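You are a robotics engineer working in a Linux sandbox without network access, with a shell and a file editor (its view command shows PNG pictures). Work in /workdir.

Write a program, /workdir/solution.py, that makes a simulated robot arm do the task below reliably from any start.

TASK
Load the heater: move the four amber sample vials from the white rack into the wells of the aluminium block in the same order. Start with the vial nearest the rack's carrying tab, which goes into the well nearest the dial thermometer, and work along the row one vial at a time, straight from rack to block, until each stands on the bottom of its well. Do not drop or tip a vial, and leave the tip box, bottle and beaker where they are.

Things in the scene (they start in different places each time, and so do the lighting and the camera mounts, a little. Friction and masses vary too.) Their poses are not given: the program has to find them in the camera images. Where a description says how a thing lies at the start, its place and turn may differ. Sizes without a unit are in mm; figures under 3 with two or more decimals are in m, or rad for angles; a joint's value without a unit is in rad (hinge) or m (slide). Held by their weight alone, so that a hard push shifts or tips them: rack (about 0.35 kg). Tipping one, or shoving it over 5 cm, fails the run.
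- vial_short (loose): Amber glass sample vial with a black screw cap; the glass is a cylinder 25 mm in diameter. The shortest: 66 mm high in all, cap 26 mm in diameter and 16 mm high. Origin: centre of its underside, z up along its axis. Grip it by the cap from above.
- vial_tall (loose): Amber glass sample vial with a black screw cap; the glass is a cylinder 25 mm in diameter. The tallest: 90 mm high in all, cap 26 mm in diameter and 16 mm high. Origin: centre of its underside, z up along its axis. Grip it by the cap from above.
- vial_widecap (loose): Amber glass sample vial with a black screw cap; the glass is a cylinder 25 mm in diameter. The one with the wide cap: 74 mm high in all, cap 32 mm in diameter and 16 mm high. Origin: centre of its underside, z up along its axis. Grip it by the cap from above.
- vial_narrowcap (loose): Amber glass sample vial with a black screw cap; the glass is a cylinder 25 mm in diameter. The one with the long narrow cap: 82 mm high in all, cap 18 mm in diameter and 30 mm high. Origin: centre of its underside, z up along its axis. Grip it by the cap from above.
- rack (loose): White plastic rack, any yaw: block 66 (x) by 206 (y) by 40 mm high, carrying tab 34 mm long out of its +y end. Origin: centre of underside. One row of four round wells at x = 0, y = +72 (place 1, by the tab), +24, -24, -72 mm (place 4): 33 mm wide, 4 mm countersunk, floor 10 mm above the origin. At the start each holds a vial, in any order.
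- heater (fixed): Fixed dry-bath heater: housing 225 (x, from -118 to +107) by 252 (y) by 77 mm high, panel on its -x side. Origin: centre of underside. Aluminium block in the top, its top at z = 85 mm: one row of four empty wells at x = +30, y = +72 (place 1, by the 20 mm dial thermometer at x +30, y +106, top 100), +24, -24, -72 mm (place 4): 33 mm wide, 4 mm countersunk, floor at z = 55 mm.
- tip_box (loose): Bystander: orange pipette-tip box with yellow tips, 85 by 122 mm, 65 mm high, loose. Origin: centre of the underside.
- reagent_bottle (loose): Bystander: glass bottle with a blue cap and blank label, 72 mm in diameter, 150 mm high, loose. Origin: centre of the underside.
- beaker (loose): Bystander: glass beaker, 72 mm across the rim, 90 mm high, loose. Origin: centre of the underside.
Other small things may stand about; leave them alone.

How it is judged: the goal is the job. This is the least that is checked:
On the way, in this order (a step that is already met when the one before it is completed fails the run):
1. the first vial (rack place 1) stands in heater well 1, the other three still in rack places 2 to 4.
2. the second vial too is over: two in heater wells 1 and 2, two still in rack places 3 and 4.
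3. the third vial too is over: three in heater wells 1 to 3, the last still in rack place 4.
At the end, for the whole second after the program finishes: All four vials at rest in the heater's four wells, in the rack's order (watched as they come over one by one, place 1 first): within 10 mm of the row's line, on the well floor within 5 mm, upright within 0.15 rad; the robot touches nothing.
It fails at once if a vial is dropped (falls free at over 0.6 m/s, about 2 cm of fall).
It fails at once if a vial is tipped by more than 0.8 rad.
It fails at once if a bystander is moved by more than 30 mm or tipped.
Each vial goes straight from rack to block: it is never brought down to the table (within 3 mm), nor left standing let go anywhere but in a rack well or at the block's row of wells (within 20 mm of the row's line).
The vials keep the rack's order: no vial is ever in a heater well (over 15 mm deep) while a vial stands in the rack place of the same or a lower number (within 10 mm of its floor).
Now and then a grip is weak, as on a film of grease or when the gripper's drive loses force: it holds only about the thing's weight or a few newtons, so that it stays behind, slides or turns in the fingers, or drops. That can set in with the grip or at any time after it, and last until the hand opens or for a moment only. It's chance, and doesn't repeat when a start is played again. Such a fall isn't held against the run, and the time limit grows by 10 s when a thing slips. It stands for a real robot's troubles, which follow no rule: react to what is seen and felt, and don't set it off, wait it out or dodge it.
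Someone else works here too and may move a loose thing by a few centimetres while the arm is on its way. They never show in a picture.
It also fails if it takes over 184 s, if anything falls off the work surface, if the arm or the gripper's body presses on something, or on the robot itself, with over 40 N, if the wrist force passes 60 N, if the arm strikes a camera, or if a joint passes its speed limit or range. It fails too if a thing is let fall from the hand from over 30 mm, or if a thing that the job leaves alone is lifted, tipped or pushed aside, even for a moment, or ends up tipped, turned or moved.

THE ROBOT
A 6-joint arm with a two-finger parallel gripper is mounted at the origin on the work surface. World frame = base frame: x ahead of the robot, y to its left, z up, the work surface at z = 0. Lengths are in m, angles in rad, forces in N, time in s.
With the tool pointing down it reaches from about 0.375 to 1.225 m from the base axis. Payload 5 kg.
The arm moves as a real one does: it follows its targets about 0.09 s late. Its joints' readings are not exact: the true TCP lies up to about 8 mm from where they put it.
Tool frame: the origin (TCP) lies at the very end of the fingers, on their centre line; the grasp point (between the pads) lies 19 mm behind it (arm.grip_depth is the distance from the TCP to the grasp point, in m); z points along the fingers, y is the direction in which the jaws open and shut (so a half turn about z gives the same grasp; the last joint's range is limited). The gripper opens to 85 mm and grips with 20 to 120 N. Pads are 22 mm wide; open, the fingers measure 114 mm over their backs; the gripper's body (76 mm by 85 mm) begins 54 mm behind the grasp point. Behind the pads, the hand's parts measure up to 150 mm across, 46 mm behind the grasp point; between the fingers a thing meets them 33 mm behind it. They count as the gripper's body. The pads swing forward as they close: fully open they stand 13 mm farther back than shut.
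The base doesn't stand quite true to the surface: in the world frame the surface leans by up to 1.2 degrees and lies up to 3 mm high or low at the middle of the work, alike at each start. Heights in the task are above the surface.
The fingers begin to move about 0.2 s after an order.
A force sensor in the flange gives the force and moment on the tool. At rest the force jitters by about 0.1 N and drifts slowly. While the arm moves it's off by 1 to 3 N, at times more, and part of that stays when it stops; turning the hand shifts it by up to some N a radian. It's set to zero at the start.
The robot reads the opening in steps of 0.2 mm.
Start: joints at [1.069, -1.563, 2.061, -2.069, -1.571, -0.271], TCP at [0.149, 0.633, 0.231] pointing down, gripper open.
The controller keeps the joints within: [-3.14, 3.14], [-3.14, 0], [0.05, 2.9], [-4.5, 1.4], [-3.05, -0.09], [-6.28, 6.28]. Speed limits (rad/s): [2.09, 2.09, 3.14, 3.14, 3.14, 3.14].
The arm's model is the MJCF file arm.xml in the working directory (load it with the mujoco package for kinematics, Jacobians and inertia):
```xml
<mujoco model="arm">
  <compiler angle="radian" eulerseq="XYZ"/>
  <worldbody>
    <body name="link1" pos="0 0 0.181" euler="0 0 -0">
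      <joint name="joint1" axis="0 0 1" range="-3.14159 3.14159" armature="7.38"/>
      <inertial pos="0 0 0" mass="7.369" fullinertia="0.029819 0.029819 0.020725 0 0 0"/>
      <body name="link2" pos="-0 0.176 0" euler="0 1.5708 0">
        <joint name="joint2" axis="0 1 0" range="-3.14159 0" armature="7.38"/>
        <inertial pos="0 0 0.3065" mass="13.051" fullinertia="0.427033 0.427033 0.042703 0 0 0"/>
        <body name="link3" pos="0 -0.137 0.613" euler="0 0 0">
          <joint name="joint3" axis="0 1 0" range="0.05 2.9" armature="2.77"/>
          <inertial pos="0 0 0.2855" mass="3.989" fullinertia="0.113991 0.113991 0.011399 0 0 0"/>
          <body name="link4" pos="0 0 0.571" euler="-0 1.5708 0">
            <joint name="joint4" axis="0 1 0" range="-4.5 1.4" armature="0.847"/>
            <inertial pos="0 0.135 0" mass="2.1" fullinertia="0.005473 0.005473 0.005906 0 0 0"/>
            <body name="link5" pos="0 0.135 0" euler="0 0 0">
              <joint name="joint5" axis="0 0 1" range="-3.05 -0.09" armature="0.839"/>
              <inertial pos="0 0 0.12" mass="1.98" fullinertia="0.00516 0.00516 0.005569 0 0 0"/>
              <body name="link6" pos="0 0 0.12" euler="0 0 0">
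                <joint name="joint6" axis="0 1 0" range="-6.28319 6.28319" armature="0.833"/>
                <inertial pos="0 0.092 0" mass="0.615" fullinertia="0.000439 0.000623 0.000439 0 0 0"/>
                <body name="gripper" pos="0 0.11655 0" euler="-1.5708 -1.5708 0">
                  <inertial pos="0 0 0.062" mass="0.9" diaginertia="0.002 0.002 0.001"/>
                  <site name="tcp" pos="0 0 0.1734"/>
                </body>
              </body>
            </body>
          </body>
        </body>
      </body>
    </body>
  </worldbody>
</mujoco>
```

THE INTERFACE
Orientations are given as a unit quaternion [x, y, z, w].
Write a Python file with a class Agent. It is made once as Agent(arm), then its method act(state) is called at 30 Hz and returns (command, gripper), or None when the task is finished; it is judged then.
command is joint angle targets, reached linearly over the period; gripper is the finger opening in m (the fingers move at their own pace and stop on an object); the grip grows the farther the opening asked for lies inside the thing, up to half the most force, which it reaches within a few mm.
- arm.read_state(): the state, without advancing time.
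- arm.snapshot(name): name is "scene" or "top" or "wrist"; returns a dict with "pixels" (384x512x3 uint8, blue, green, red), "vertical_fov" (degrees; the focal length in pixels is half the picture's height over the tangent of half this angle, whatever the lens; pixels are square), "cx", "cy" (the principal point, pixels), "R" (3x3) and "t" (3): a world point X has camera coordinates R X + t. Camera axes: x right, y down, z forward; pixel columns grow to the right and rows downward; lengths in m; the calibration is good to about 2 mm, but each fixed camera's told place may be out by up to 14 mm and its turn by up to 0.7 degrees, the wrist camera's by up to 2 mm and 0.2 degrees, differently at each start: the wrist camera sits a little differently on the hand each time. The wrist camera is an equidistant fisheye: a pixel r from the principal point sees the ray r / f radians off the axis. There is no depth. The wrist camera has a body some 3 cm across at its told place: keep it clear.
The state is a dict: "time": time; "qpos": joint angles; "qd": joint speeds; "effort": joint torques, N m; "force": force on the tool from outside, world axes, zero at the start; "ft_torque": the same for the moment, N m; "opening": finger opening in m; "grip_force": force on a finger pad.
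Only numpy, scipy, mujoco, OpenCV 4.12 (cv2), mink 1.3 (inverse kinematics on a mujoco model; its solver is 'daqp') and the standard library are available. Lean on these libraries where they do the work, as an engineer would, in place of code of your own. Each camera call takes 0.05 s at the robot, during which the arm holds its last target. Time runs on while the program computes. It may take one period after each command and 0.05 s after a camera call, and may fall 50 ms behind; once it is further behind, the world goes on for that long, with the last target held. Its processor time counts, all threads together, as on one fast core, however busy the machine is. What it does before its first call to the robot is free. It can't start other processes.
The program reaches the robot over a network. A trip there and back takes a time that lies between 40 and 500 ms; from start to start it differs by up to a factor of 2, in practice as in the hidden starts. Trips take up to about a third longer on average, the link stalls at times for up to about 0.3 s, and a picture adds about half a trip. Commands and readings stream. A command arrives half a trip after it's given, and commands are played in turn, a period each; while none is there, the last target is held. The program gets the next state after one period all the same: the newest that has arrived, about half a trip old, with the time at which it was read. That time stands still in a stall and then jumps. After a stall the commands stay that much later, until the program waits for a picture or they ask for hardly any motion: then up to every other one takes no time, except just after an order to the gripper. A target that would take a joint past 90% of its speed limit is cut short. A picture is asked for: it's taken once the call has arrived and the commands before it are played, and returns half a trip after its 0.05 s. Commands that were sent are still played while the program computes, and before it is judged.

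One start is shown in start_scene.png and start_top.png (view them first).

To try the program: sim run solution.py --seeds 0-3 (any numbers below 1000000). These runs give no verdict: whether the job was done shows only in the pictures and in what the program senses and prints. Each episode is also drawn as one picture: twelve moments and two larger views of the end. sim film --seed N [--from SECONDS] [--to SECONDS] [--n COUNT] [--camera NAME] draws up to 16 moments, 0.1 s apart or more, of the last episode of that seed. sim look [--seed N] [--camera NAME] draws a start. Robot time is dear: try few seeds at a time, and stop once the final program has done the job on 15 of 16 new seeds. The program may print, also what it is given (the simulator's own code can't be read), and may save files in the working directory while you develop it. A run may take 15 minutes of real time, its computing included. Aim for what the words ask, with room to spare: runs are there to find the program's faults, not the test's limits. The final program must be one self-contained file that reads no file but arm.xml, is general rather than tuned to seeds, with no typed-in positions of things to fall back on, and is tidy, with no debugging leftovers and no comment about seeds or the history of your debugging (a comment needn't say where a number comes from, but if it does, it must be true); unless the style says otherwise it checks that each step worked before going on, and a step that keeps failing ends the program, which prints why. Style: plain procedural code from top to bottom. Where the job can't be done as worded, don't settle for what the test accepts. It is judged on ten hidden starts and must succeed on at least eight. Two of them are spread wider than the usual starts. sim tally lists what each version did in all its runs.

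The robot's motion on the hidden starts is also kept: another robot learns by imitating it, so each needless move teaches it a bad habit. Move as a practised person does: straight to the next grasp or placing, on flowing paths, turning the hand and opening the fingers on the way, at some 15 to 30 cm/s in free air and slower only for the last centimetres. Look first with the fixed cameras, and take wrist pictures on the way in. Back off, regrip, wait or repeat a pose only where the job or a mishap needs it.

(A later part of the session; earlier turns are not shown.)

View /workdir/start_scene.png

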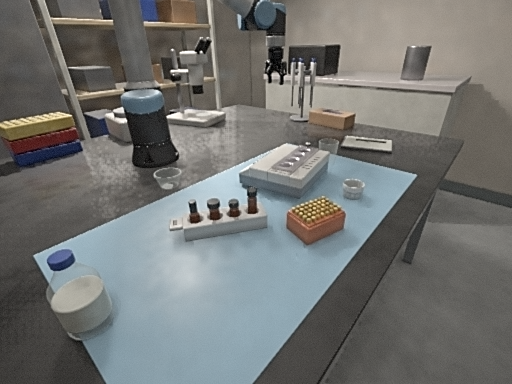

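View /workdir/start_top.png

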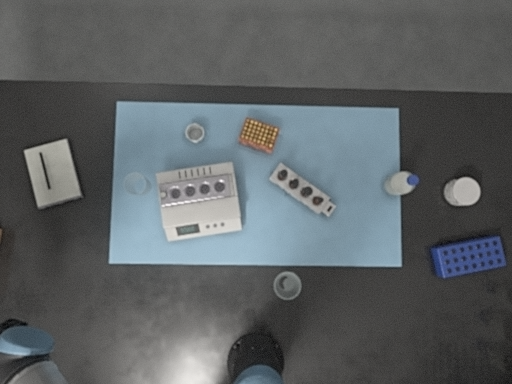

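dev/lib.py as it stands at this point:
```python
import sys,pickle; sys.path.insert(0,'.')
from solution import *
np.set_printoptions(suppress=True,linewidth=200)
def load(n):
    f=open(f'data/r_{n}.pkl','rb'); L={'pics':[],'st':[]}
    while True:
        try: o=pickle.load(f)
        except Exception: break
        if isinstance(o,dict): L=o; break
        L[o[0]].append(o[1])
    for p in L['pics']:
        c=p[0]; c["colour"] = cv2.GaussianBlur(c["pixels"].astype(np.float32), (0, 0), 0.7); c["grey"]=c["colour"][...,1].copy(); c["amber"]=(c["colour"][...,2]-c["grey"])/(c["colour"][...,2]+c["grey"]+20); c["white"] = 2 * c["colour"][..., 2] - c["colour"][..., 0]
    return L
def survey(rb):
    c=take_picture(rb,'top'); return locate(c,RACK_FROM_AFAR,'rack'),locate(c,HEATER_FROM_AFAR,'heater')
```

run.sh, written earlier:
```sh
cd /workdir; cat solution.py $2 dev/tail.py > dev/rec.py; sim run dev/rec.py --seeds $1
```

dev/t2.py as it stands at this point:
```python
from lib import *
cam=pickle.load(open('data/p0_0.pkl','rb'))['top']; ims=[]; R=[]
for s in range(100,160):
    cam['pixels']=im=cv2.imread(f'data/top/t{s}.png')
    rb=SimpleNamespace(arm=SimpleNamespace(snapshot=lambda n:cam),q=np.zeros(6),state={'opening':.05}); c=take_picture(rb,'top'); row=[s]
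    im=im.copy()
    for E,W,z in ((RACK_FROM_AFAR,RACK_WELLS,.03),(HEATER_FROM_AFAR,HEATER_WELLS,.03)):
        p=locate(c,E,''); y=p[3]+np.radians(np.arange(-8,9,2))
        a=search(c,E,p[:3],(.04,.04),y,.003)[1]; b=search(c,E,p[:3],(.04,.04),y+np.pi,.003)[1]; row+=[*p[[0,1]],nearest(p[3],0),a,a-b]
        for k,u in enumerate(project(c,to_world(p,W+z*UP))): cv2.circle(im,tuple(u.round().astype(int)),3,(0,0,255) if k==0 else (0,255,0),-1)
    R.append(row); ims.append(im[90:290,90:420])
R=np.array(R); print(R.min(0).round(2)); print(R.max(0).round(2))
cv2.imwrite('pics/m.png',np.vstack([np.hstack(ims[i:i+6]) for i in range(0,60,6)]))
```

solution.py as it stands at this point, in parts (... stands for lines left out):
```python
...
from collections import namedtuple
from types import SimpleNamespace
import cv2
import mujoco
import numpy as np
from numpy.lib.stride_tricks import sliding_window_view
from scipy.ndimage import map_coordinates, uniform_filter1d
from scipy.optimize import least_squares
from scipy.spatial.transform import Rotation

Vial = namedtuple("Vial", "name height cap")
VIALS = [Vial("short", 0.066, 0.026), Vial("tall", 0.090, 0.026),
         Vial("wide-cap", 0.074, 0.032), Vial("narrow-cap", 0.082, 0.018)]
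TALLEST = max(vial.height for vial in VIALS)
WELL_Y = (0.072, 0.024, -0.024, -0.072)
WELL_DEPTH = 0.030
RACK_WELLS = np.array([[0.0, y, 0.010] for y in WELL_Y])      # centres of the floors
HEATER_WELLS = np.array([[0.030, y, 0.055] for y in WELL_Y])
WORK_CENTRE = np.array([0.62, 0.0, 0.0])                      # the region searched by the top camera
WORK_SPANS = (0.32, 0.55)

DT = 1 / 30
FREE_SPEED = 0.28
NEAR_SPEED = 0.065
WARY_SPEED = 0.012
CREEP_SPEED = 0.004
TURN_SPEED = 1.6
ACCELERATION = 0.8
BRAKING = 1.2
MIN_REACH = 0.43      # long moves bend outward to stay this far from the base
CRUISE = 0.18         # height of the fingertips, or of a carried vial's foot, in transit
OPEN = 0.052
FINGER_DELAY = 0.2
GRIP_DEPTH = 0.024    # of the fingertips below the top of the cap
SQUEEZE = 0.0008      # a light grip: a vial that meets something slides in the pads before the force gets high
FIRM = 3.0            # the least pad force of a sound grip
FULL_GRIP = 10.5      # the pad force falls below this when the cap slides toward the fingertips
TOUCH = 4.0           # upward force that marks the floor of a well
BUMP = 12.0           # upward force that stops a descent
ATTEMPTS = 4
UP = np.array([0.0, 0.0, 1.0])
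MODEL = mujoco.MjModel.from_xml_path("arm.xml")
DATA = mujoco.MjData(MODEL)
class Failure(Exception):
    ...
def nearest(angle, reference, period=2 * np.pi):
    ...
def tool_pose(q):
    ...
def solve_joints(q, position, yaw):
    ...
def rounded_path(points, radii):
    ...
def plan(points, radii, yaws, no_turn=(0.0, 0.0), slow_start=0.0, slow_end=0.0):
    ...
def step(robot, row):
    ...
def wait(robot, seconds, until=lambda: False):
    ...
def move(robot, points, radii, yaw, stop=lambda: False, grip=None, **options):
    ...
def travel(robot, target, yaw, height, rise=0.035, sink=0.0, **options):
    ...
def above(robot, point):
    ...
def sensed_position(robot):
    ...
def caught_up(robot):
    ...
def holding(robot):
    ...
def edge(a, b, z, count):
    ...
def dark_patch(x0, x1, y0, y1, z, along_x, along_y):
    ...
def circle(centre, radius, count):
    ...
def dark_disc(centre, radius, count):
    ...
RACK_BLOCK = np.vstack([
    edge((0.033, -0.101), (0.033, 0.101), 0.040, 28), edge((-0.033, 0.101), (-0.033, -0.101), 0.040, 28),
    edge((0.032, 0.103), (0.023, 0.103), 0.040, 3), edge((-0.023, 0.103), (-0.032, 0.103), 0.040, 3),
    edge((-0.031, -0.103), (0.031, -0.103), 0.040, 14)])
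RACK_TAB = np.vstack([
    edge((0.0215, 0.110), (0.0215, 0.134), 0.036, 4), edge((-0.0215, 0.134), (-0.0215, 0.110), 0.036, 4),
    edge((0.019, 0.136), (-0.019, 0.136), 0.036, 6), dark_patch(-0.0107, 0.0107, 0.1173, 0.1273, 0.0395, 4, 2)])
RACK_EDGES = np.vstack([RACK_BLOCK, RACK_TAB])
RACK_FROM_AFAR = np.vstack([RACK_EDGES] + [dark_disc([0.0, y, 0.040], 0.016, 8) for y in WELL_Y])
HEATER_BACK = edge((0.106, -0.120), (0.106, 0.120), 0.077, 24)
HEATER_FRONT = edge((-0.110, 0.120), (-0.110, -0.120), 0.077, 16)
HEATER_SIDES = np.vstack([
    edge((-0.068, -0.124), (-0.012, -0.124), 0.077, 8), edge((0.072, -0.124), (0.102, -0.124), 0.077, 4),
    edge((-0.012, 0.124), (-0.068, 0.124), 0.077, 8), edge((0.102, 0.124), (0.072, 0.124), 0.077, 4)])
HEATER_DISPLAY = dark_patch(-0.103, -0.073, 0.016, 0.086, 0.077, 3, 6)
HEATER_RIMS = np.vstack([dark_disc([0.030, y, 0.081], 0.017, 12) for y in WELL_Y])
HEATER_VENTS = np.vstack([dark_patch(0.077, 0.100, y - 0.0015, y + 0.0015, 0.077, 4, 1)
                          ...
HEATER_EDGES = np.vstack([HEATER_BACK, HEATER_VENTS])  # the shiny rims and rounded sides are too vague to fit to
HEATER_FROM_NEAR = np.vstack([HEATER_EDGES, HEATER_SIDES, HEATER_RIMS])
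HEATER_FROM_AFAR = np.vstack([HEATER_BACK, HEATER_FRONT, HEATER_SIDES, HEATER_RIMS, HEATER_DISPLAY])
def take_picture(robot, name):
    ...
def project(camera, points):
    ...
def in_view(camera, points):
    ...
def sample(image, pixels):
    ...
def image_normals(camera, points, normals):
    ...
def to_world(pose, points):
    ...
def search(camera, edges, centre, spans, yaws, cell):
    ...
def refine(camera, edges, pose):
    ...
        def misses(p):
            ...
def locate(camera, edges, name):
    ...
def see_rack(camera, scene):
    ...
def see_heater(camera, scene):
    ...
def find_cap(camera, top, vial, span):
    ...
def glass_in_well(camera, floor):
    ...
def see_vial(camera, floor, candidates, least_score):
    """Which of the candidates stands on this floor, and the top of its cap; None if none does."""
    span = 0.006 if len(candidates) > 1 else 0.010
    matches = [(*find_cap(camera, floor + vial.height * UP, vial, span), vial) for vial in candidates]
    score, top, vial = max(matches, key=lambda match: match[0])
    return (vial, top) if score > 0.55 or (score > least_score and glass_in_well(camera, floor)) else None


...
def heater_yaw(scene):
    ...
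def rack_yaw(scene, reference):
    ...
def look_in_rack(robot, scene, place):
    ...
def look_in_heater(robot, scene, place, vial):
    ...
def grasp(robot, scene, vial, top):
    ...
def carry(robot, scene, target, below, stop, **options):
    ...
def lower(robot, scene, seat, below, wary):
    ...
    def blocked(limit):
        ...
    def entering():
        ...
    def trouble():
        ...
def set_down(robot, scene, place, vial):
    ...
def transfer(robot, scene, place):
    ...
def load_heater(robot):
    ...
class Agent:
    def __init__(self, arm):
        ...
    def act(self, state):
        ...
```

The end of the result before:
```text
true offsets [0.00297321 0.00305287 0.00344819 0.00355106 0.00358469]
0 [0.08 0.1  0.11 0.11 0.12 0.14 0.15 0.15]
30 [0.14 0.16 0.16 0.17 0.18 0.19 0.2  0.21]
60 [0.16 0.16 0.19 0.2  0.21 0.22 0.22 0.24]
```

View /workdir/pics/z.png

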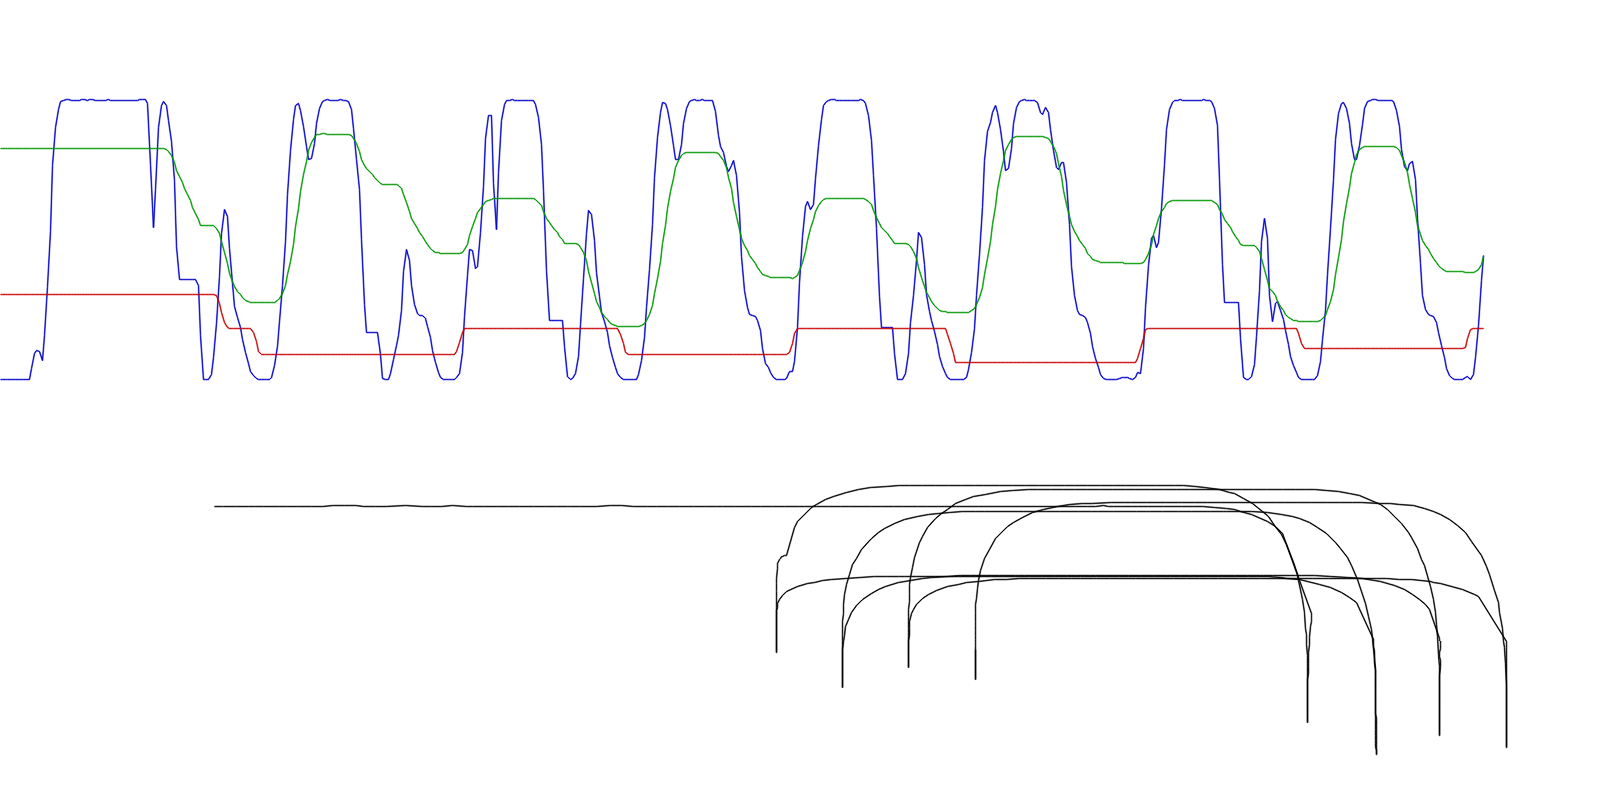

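```bash
cd /workdir; python - <<'E'
s=open('solution.py').read()
a='''    matches = [(*find_cap(camera, floor + vial.height * UP, vial, span), vial) for vial in candidates]
    score, top, vial = max(matches, key=lambda match: match[0])
'''
b='''    matches = [(*find_cap(camera, floor + vial.height * UP, vial, span), vial) for vial in candidates]
    score, top, vial = max(matches, key=lambda m: m[0] - 40 * max(np.hypot(*(m[1] - floor)[:2]) - WELL_PLAY, 0))
'''
assert a in s
s=s.replace(a,b).replace("WELL_DEPTH = 0.030\n","WELL_DEPTH = 0.030\nWELL_PLAY = 0.004                                             # how far off centre a vial can stand\n")
open('solution.py','w').write(s)
E
awk 'length>120' solution.py; sed -n '/the job/,$p' solution.py | sed -n '/^def carry/,/^def transfer/p'; sim run solution.py --seeds 500-507 | sed 's/peaks (.*limit)//'
```

```text
def carry(robot, scene, target, below, stop, **options):
    """Travel to the heater with a vial whose foot hangs this far below the fingertips."""
    in_well = robot.position[2] - below < scene.rack[2] + WELL_DEPTH
    return (yield from travel(robot, target, heater_yaw(scene), scene.heater[2] + CRUISE + below, WELL_DEPTH + 0.015,
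                              stop=stop, slow_start=0.008 if in_well else 0.0, **options))


def lower(robot, scene, seat, below, wary):
    """Carry the vial down its well; feel the whole way down if wary, or if the vial has slid in the pads.

    Returns what it met ("floor", "rim" or "nothing"), or "slack" if the pads lost their load on the way there.
    """
    plumb = WELL_DEPTH + 0.025
    free_forces, free_height = [robot.state["force"][2]], plumb

    def blocked(limit):
        nonlocal free_height
        offset, force = sensed_position(robot) - seat, robot.state["force"][2]
        if offset[2] > plumb or np.hypot(*offset[:2]) > 0.01:
            free_forces.append(force)
        elif force - np.median(free_forces[-8:]) > limit:
            return True
        else:
            free_height = offset[2]
        return False

    def entering():
        return above(robot, seat) and robot.position[2] < seat[2] + plumb + 0.008

    def trouble():
        unsure = wary or robot.state["grip_force"] < FULL_GRIP
        return not holding(robot) or blocked(BUMP) or (unsure and entering())

    if (yield from carry(robot, scene, seat - 0.001 * UP, below, trouble, sink=plumb, slow_end=WELL_DEPTH + 0.003)):
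        yield from wait(robot, 1.2, lambda: not holding(robot) or caught_up(robot)
                        or blocked(TOUCH if free_height < 0.003 else BUMP))
        speed, limit = CREEP_SPEED, TOUCH
    elif entering():
        speed, limit = WARY_SPEED, BUMP
    else:
        return "slack"
    while not blocked(limit):
        if not holding(robot) or robot.position[2] < seat[2] - 0.008:
            return "nothing"
        yield from step(robot, [*seat[:2], robot.position[2] - speed * DT, robot.yaw])
    if free_height > GRIP_DEPTH:  # a vial that has slid meets the floor early, but by less than this
        return "rim"
    if limit == TOUCH and abs(free_height) < 0.004:
        scene.heater[2] += sensed_position(robot)[2] - seat[2] - 0.0005  # the next floor will be about as far off
    return "floor"


def set_down(robot, scene, place, vial):
    """Bring the held vial onto the floor of its well; return whether that floor was felt."""
    below = vial.height - GRIP_DEPTH
    for attempt in range(ATTEMPTS):
        yield from wait(robot, 0.3, lambda: holding(robot))
        if not holding(robot):
            return False
        if not scene.heater_seen:
            hover = to_world(scene.heater, HEATER_WELLS[place]) + (below + WELL_DEPTH + 0.045) * UP
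            if not (yield from carry(robot, scene, hover, below, lambda: not holding(robot))):
                continue
            heater = see_heater(take_picture(robot, "wrist"), scene)
            if heater is None:
                print("The wrist camera does not show the heater's wells; looking again.")
                continue
            scene.heater, scene.heater_seen = heater, True
        seat = to_world(scene.heater, HEATER_WELLS[place]) + below * UP
        met = yield from lower(robot, scene, seat, below, wary=attempt > 0)
        if met in ("floor", "nothing"):
            return met == "floor"
        if met == "rim":
            print(f"The {vial.name} vial met the block beside its well; looking again.")
            scene.heater_seen = False
    raise Failure(f"the {vial.name} vial cannot be brought into well {place + 1}")


def transfer(robot, scene, place):
seed 500: ran (39.33 s, 0.4 s of it while the program computed)
  : {'wrist_N': 28.22, 'joint_speed': 0.32}
  printed:
    The tall vial is set down in well 1.
    The wide-cap vial is set down in well 2.
    The narrow-cap vial is set down in well 3.
    The short vial is set down in well 4.
    The heater is loaded.
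seed 501: ran (39.03 s, 0.29 s of it while the program computed)
  : {'wrist_N': 21.52, 'joint_speed': 0.29}
  printed:
    The wide-cap vial is set down in well 1.
    The short vial is set down in well 2.
    The tall vial is set down in well 3.
    The narrow-cap vial is set down in well 4.
    The heater is loaded.
seed 502: ran (36.91 s, 0.42 s of it while the program computed)
  : {'wrist_N': 27.64, 'joint_speed': 0.28}
  printed:
    The narrow-cap vial is set down in well 1.
    The wide-cap vial is set down in well 2.
    The short vial is set down in well 3.
    The tall vial is set down in well 4.
    The heater is loaded.
seed 503: ran (40.72 s, 0.38 s of it while the program computed)
  : {'wrist_N': 26.07, 'joint_speed': 0.32}
  printed:
    The narrow-cap vial is set down in well 1.
    The short vial is set down in well 2.
    The wide-cap vial is set down in well 3.
    The tall vial is set down in well 4.
    The heater is loaded.
seed 504: ran (38.12 s, 0.35 s of it while the program computed)
  : {'wrist_N': 17.81, 'joint_speed': 0.43}
  printed:
    The short vial is set down in well 1.
    The tall vial is set down in well 2.
    The narrow-cap vial is set down in well 3.
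    The wide-cap vial is set down in well 4.
    The heater is loaded.
seed 505: ran (36.7 s, 0.36 s of it while the program computed)
  : {'wrist_N': 22.3, 'joint_speed': 0.32}
  printed:
    The tall vial is set down in well 1.
    The short vial is set down in well 2.
    The wide-cap vial is set down in well 3.
    The narrow-cap vial is set down in well 4.
    The heater is loaded.
seed 506: ran (37.93 s, 0.43 s of it while the program computed)
  : {'wrist_N': 27.03, 'joint_speed': 0.4}
  printed:
    The narrow-cap vial is set down in well 1.
    The tall vial is set down in well 2.
    The wide-cap vial is set down in well 3.
    The short vial is set down in well 4.
    The heater is loaded.
seed 507: ran (38.45 s, 0.25 s of it while the program computed)
  : {'wrist_N': 28.16, 'joint_speed': 0.32}
  printed:
    The tall vial is set down in well 1.
    The short vial is set down in well 2.
    The wide-cap vial is set down in well 3.
    The narrow-cap vial is set down in well 4.
    The heater is loaded.
seed 500 drawn, picture: /workdir/pics/film_41_500.png
seed 501 drawn, picture: /workdir/pics/film_41_501.png
seed 502 drawn, picture: /workdir/pics/film_41_502.png
seed 503 drawn, picture: /workdir/pics/film_41_503.png
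seed 504 drawn, picture: /workdir/pics/film_41_504.png
seed 505 drawn, picture: /workdir/pics/film_41_505.png
seed 506 drawn, picture: /workdir/pics/film_41_506.png
seed 507 drawn, picture: /workdir/pics/film_41_507.png
8 run
```

```bash
cd /workdir; sim run solution.py --seeds 508-515 | sed 's/peaks (.*limit)//' | grep -v "set down in"; python - <<'E'
import cv2,glob,numpy as np
T=[]
for s in range(500,516):
    im=cv2.imread(sorted(glob.glob(f'pics/film_*_{s}.png'))[-1])
    a=im[60:225,0:300]; b=im[510:675,900:1200]
    t=np.hstack([cv2.resize(np.vstack([a,b]),None,fx=1.2,fy=1.2),cv2.resize(im[850:1010,260:350],(223,396))]); cv2.putText(t,str(s),(4,18),0,.6,(0,255,255),2); T.append(t)
cv2.imwrite('pics/m.png',np.vstack([np.hstack(T[i:i+4]) for i in range(0,16,4)]))
E
```

View /workdir/pics/m.png

```text
seed 508: ran (39.63 s, 0.43 s of it while the program computed)
  : {'wrist_N': 25.15, 'joint_speed': 0.44}
  printed:
    The heater is loaded.
seed 509: ran (38.36 s, 0.34 s of it while the program computed)
  : {'wrist_N': 25.19, 'joint_speed': 0.39}
  printed:
    The heater is loaded.
seed 510: ran (39.9 s, 0.31 s of it while the program computed)
  : {'wrist_N': 31.06, 'joint_speed': 0.42}
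  printed:
    The heater is loaded.
seed 511: ran (38.63 s, 0.42 s of it while the program computed)
  : {'wrist_N': 19.04, 'joint_speed': 0.36}
  printed:
    The heater is loaded.
seed 512: ran (35.92 s, 0.36 s of it while the program computed)
  : {'wrist_N': 17.81, 'joint_speed': 0.29}
  printed:
    The heater is loaded.
seed 513: ran (37.0 s, 0.23 s of it while the program computed)
  : {'wrist_N': 28.79, 'joint_speed': 0.31}
  printed:
    The heater is loaded.
seed 514: ran (36.08 s, 0.5 s of it while the program computed)
  : {'wrist_N': 43.47, 'joint_speed': 0.34}
  printed:
    The heater is loaded.
seed 515: ran (36.24 s, 0.43 s of it while the program computed)
  : {'wrist_N': 23.41, 'joint_speed': 0.34}
  printed:
    The heater is loaded.
seed 508 drawn, picture: /workdir/pics/film_49_508.png
seed 509 drawn, picture: /workdir/pics/film_49_509.png
seed 510 drawn, picture: /workdir/pics/film_49_510.png
seed 511 drawn, picture: /workdir/pics/film_49_511.png
seed 512 drawn, picture: /workdir/pics/film_49_512.png
seed 513 drawn, picture: /workdir/pics/film_49_513.png
seed 514 drawn, picture: /workdir/pics/film_49_514.png
seed 515 drawn, picture: /workdir/pics/film_49_515.png
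8 run
```

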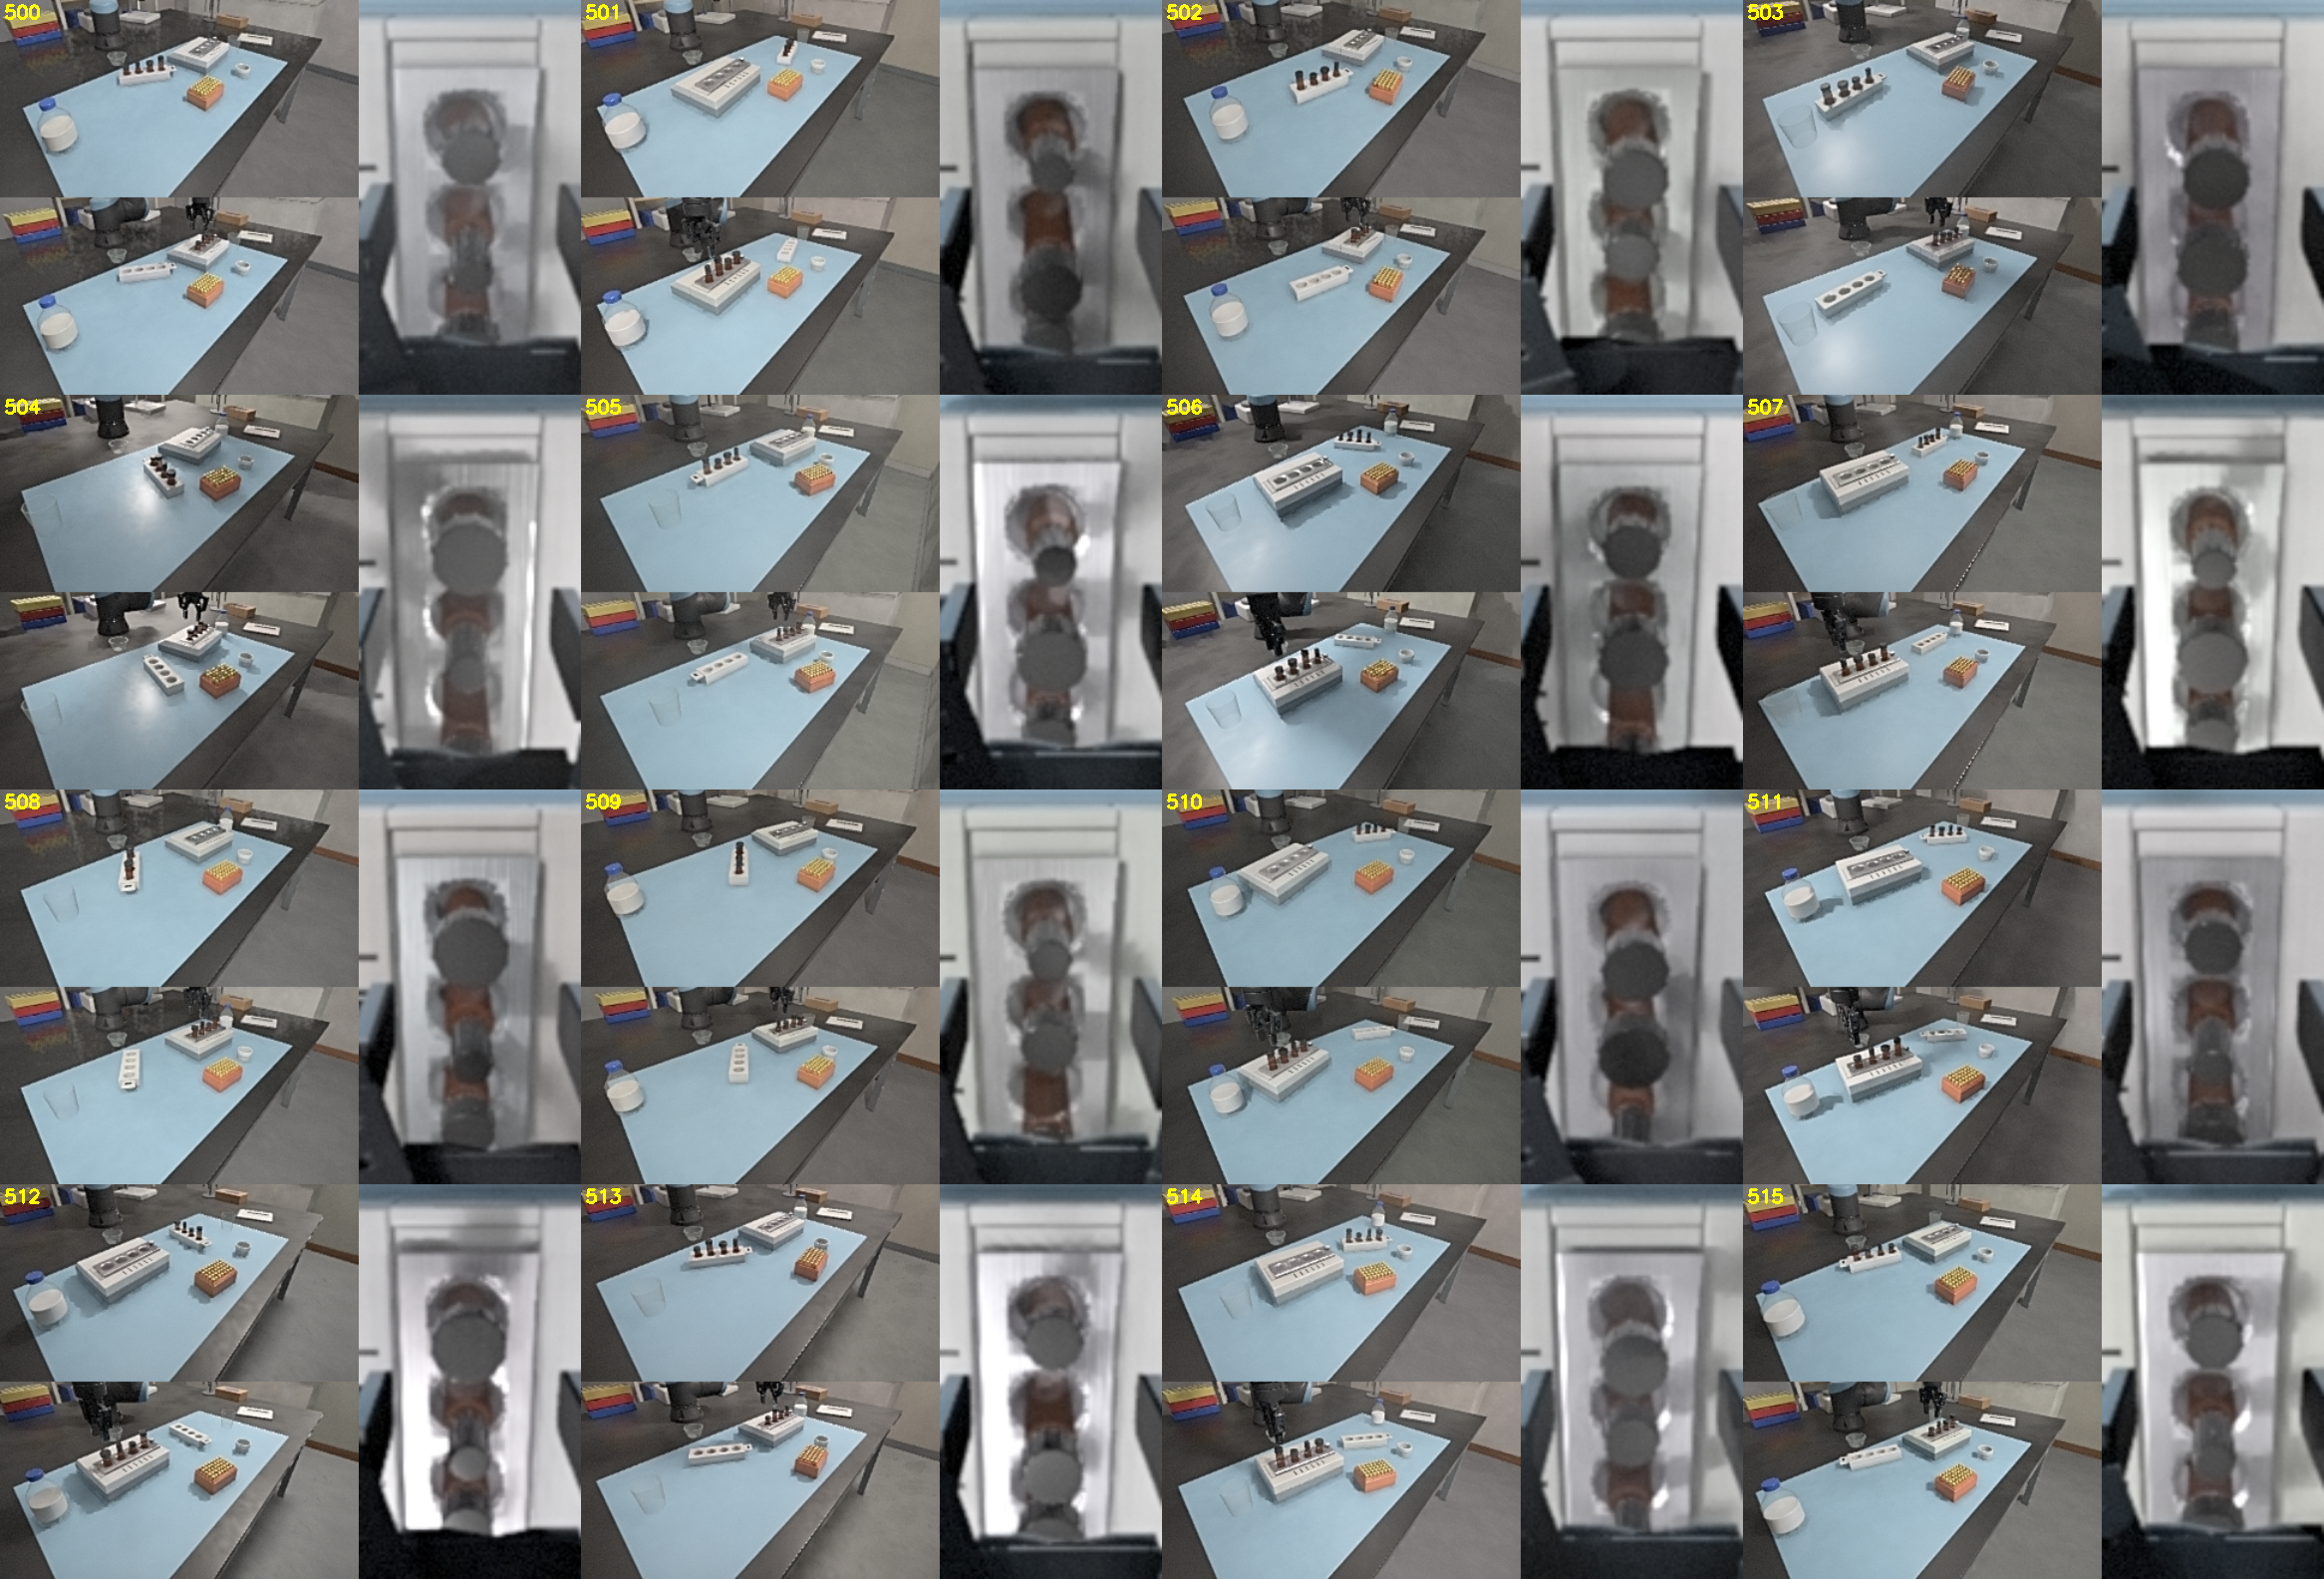

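```bash
cd /workdir; bash dev/run.sh 514 | tee /tmp/o; n=$(grep LOG /tmp/o | awk '{print $2}'); python - $n <<'E'
import sys; sys.path.insert(0,'dev')
from lib import *
S=[s for s in load(sys.argv[1])['st'] if s[1]]; i=int(np.argmax([np.linalg.norm(s[0]['force']) for s in S]))
for st,r in S[i-20:i+6:2]: print(round(st['time'],2),(tool_pose(st['qpos'])[0]*1000).round(1),(tool_pose(r[0])[0]*1000).round(1),st['force'].round(1),round(st['opening']*1000,1),round(st['grip_force'],1))
E
(echo "PLAN={1:'stay',3:'well',4:'stay'}"; cat dev/faults.py) > dev/fa.py; bash dev/run.sh 23 dev/fa.py | grep -v -e refine -e see_vial
```

```text
seed 514: ran (35.83 s, 0.34 s of it while the program computed)
  peaks (forces smoothed over 0.04 s; joint_speed as a share of its limit): {'wrist_N': 41.92, 'joint_speed': 0.33}
  printed:
    LOG 28
        locate [0.599 0.149 0.    5.69 ]
        locate [ 0.553 -0.179  0.     6.109]
        refine [ 0.5942  0.1602  0.0037  5.6832 -0.     -0.0004]
        see_vial ([0.37, 0.48, 0.71, 0.3], ('wide-cap', array([ 0. , -0.9])))
        refine [ 0.5504 -0.1772  0.0025  6.1075  0.     -0.0009]
        lower 10.6 floor -2.9 [-4.7 -3.2  4.8] 12.9
    The wide-cap vial is set down in well 1.
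        refine [ 0.5934  0.159   0.0053  5.6832  0.0051 -0.0043]
        see_vial ([0.0, -0.48, 0.59], ('narrow-cap', array([-0.5, -0.5])))
        lower 18.05 floor 1.9 [-6.8 -2.2 21.6] 14.3
    The narrow-cap vial is set down in well 2.
        refine [ 0.5933  0.1584  0.0042  5.6838  0.0022 -0.0015]
        see_vial ([0.61, -0.34], ('short', array([-1.8, -0.7])))
        lower 25.6583 floor -0.4 [-4.7 -2.7  7. ] 12.2
    The short vial is set down in well 3.
        refine [ 0.5934  0.158   0.0041  5.6838  0.0011 -0.0006]
        see_vial ([0.57], ('tall', array([-1.6,  0. ])))
        lower 33.275 floor 0.2 [-4.1 -3.2 13.3] 12.6
    The tall vial is set down in well 4.
        see_vial ([0.46], ('tall', array([0.2, 0.7])))
    The heater is loaded.
seed 514 drawn, picture: /workdir/pics/film_50_514.png
1 run
17.68 [ 584.  -158.8  134.3] [ 584.1 -158.8  114.4] [-3.4 -3.9 -0.1] 17.5 12.1
17.75 [ 584.1 -158.8  130. ] [ 584.1 -158.8  112.7] [-3.8 -3.7 -0.3] 17.5 12.1
17.8 [ 584.1 -158.8  126.8] [ 584.1 -158.8  111.8] [-4.4 -3.7  0. ] 17.5 12.1
17.89 [ 584.1 -158.8  121.1] [ 584.1 -158.8  111.3] [-3.3 -3.3 -0.5] 17.5 12.1
17.95 [ 584.  -158.7  117.9] [ 584.1 -158.8  111.1] [-2.4 -2.6  0. ] 17.5 12.1
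18.02 [ 584.  -158.7  115.1] [ 584.1 -158.8  111.1] [-3.  -3.5 -1.1] 17.5 12.1
18.07 [ 584.3 -158.9  114. ] [ 584.1 -158.8  111.1] [-6.8 -3.  25.6] 17.5 14.9
18.15 [ 585.3 -159.6  113.7] [ 584.1 -158.8  111.1] [-8.6 -2.4 30.6] 17.5 18.3
18.22 [ 585.6 -159.8  113.5] [ 584.1 -158.8  111.1] [-10.7  -0.9  39.9] 17.5 20.8
18.23 [ 585.7 -159.8  113.5] [ 584.1 -158.8  111.6] [-10.8  -1.4  39.8] 17.5 20.9
18.34 [ 585.8 -160.   113.5] [ 584.1 -158.8  113.8] [-11.7  -1.2  41. ] 17.5 21.7
18.4 [ 585.8 -160.   113.5] [ 584.1 -158.8  119.1] [-11.6  -0.8  40.8] 17.5 21.7
18.49 [ 585.3 -159.5  112.7] [ 584.1 -158.8  128. ] [-4.  -3.5 -0.4] 22.1 0.0
seed 23: ran (44.89 s, 0.33 s of it while the program computed)
  peaks (forces smoothed over 0.04 s; joint_speed as a share of its limit): {'wrist_N': 21.52, 'joint_speed': 0.25}
  printed:
    LOG 29
        locate [0.612 0.16  0.    3.84 ]
        locate [ 0.534 -0.181  0.     6.144]
      grasp 1 3.9167 stay
    The narrow-cap vial slipped from the fingers; looking again.
      grasp 2 7.525 None
        lower 14.275 floor -1.3 [-10.9  -2.9   5.8] 12.4
    The narrow-cap vial is set down in well 1.
      grasp 3 16.3417 well
        lower 21.1333 nothing 17.0 [-10.   -2.4   0.4] 0.0
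    The wide-cap vial is set down in well 2.
      grasp 4 24.4583 stay
        lower 27.125 slack -13.9 [-7.1 -6.4  0.2] 0.0
    The short vial slipped from the fingers; looking again.
      grasp 5 28.0833 None
        lower 33.5083 floor 0.6 [-10.2  -2.2  11.7] 12.3
    The short vial is set down in well 3.
      grasp 6 36.1833 None
        lower 42.2833 floor -0.8 [-10.7  -1.9   5.1] 11.8
    The tall vial is set down in well 4.
    The heater is loaded.
seed 23 drawn, picture: /workdir/pics/film_51_23.png
1 run
```

```bash
cd /workdir; python - <<'E'
import numpy as np
E=np.array([[-.3,-.3,-1.1,.1],[-.6,.3,-1.1,-.6],[-1.9,.3,1.8,-.8],[.2,-.5,-.1,-.3],[-2.9,1.9,-.4,.2],[-.1,.2,.4,0],[-.6,1,-.6,.1],[-1.3,.2,.7,-1],[.2,-.9,.5,-1.2],[-.2,.2,-.2,0],[-1.4,1.3,-.2,.3],[.6,-.6,.8,-.7],[.4,-.5,.4,-.5]])
raw=E+np.c_[np.zeros(len(E)),np.cumsum(E-.5,1)[:,:-1]]
for g,o in ((1,.5),(.5,.5),(.5,.7),(.5,.3),(.4,.6),(0,0)):
    c=0;R=[]
    for k in range(4): e=raw[:,k]-c; R.append(e); c=c+g*e-o
    R=np.array(R)[1:]; print(g,o,R.mean().round(2),R.std().round(2),R.min().round(1),R.max().round(1))
E
```

```text
1 0.5 -0.02 0.73 -1.2 1.9
0.5 0.5 -0.14 0.57 -1.3 1.5
0.5 0.7 0.14 0.57 -1.0 1.8
0.5 0.3 -0.42 0.58 -1.6 1.2
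0.4 0.6 -0.03 0.56 -1.2 1.5
0 0 -1.47 0.86 -3.5 -0.1
```

```bash
cd /workdir; python - <<'E'
s=open('solution.py').read()
a='''        scene.heater[2] += sensed_position(robot)[2] - seat[2] - 0.0005  # the next floor will be about as far off
'''
b='''        # Part of this error is the heater's and will recur; allow for it, erring toward contact.
        scene.heater[2] += 0.5 * (sensed_position(robot)[2] - seat[2]) - 0.0004
'''
assert a in s
open('solution.py','w').write(s.replace(a,b))
E
for r in 600-607 608-615; do sim run solution.py --seeds $r | sed 's/peaks (.*limit)//' | grep -v -e "set down in" -e drawn -e printed | paste -sd' ' | sed 's/seed /\nseed /g'; done; python - <<'E'
import cv2,glob,numpy as np
T=[]
for s in range(600,616):
    im=cv2.imread(sorted(glob.glob(f'pics/film_*_{s}.png'))[-1])
    a=im[60:225,0:300]; b=im[510:675,900:1200]
    t=np.hstack([cv2.resize(np.vstack([a,b]),None,fx=1.2,fy=1.2),cv2.resize(im[850:1010,260:350],(223,396))]); cv2.putText(t,str(s),(4,18),0,.6,(0,255,255),2); T.append(t)
cv2.imwrite('pics/m.png',np.vstack([np.hstack(T[i:i+4]) for i in range(0,16,4)]))
E
sim tally | tail -20
```

View /workdir/pics/m.png

```text

seed 600: ran (39.91 s, 1.51 s of it while the program computed)   : {'wrist_N': 18.69, 'joint_speed': 0.37}     The heater is loaded. 
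seed 601: ran (35.31 s, 1.78 s of it while the program computed)   : {'wrist_N': 21.2, 'joint_speed': 0.64}     The heater is loaded. 
seed 602: ran (45.66 s, 2.18 s of it while the program computed)   : {'wrist_N': 25.17, 'joint_speed': 0.37}     The heater is loaded. 
seed 603: ran (41.03 s, 1.79 s of it while the program computed)   : {'wrist_N': 24.93, 'joint_speed': 0.32}     The heater is loaded. 
seed 604: ran (39.52 s, 0.22 s of it while the program computed)   : {'wrist_N': 21.74, 'joint_speed': 0.51}     The heater is loaded. 
seed 605: ran (40.33 s, 0.35 s of it while the program computed)   : {'wrist_N': 15.91, 'joint_speed': 0.34}     The heater is loaded. 
seed 606: ran (38.25 s, 0.25 s of it while the program computed)   : {'wrist_N': 18.25, 'joint_speed': 0.31}     The heater is loaded. 
seed 607: ran (36.38 s, 0.49 s of it while the program computed)   : {'wrist_N': 19.16, 'joint_speed': 0.26}     The heater is loaded. 8 run

seed 608: ran (41.94 s, 0.38 s of it while the program computed)   : {'wrist_N': 28.25, 'joint_speed': 0.28}     The heater is loaded. 
seed 609: ran (36.76 s, 0.3 s of it while the program computed)   : {'wrist_N': 27.63, 'joint_speed': 0.29}     The heater is loaded. 
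seed 610: ran (38.61 s, 0.33 s of it while the program computed)   : {'wrist_N': 26.05, 'joint_speed': 0.28}     The heater is loaded. 
seed 611: ran (36.28 s, 0.33 s of it while the program computed)   : {'wrist_N': 18.15, 'joint_speed': 0.28}     The heater is loaded. 
seed 612: ran (38.53 s, 0.22 s of it while the program computed)   : {'wrist_N': 17.66, 'joint_speed': 0.61}     The heater is loaded. 
seed 613: ran (38.35 s, 0.31 s of it while the program computed)   : {'wrist_N': 21.25, 'joint_speed': 0.29}     The heater is loaded. 
seed 614: ran (37.21 s, 0.34 s of it while the program computed)   : {'wrist_N': 35.55, 'joint_speed': 0.31}     The heater is loaded. 
seed 615: ran (36.68 s, 0.39 s of it while the program computed)   : {'wrist_N': 22.06, 'joint_speed': 0.44}     The heater is loaded. 8 run
versions 1-4: 7 runs
version 5, dev/rec.py: 4 runs, on seeds 4,6-8; peak wrist force 27 N, highest fall 0 mm, largest shift of a thing to be left alone 0 mm
version 6, dev/rec.py: 6 runs, on seeds 6-11; peak wrist force 32 N, highest fall 0 mm, largest shift of a thing to be left alone 0 mm
version 7, dev/rec.py: 8 runs, on seeds 12-19; peak wrist force 29 N, highest fall 0 mm, largest shift of a thing to be left alone 0 mm
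version 8, dev/rec.py: 1 runs, on seeds 20; peak wrist force 45 N, highest fall 8 mm, largest shift of a thing to be left alone 0 mm
version 9, dev/rec.py: 1 runs, on seeds 21; peak wrist force 61 N, highest fall 0 mm, largest shift of a thing to be left alone 0 mm
version 10, dev/rec.py: 1 runs, on seeds 22; peak wrist force 50 N, highest fall 16 mm, largest shift of a thing to be left alone 0 mm
version 11, dev/rec.py: 1 runs, on seeds 21; peak wrist force 44 N, highest fall 7 mm, largest shift of a thing to be left alone 0 mm
version 12, dev/rec.py: 4 runs, on seeds 106,109,118,134; peak wrist force 30 N, highest fall 0 mm, largest shift of a thing to be left alone 0 mm
version 13, solution.py: 16 runs, on seeds 500-515; peak wrist force 44 N, highest fall 0 mm, largest shift of a thing to be left alone 0 mm
version 14, dev/rec.py: 1 runs, on seeds 514; peak wrist force 42 N, highest fall 0 mm, largest shift of a thing to be left alone 0 mm
version 15, dev/rec.py: 1 runs, on seeds 23; peak wrist force 22 N, highest fall 5 mm, largest shift of a thing to be left alone 0 mm
version 16, solution.py as it stands: 16 runs, on seeds 600-615; peak wrist force 36 N, highest fall 0 mm, largest shift of a thing to be left alone 0 mm
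```

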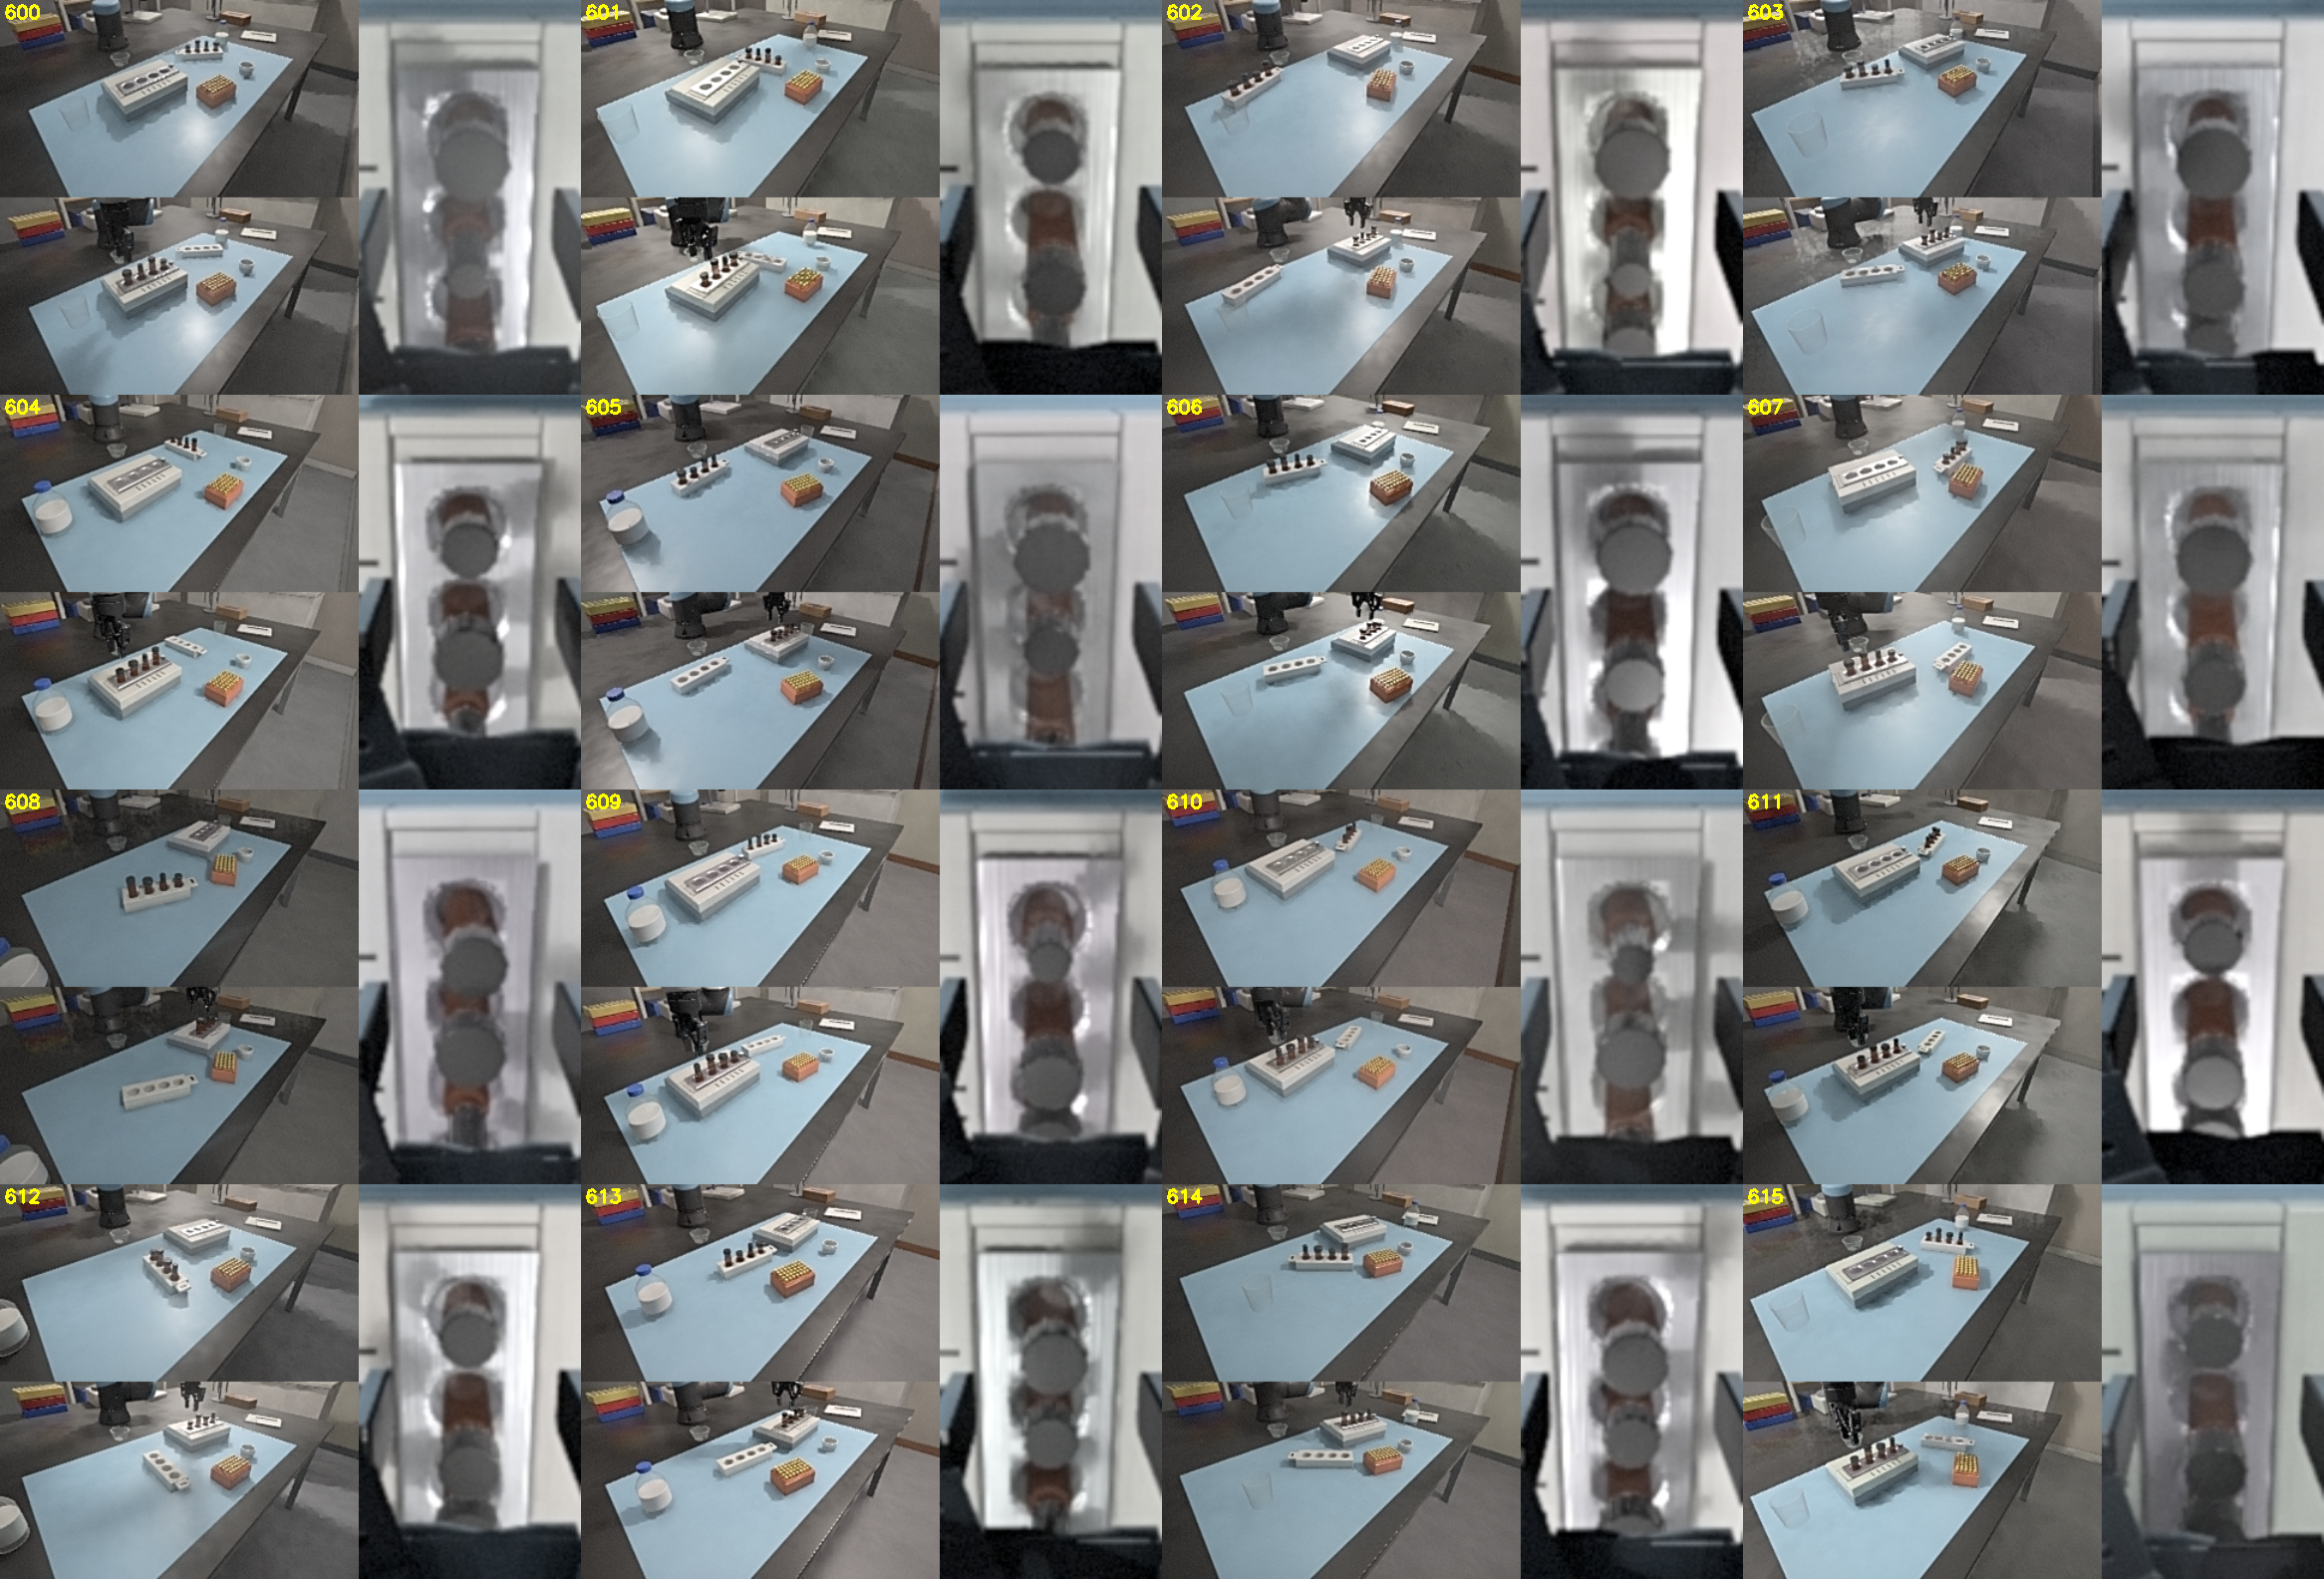

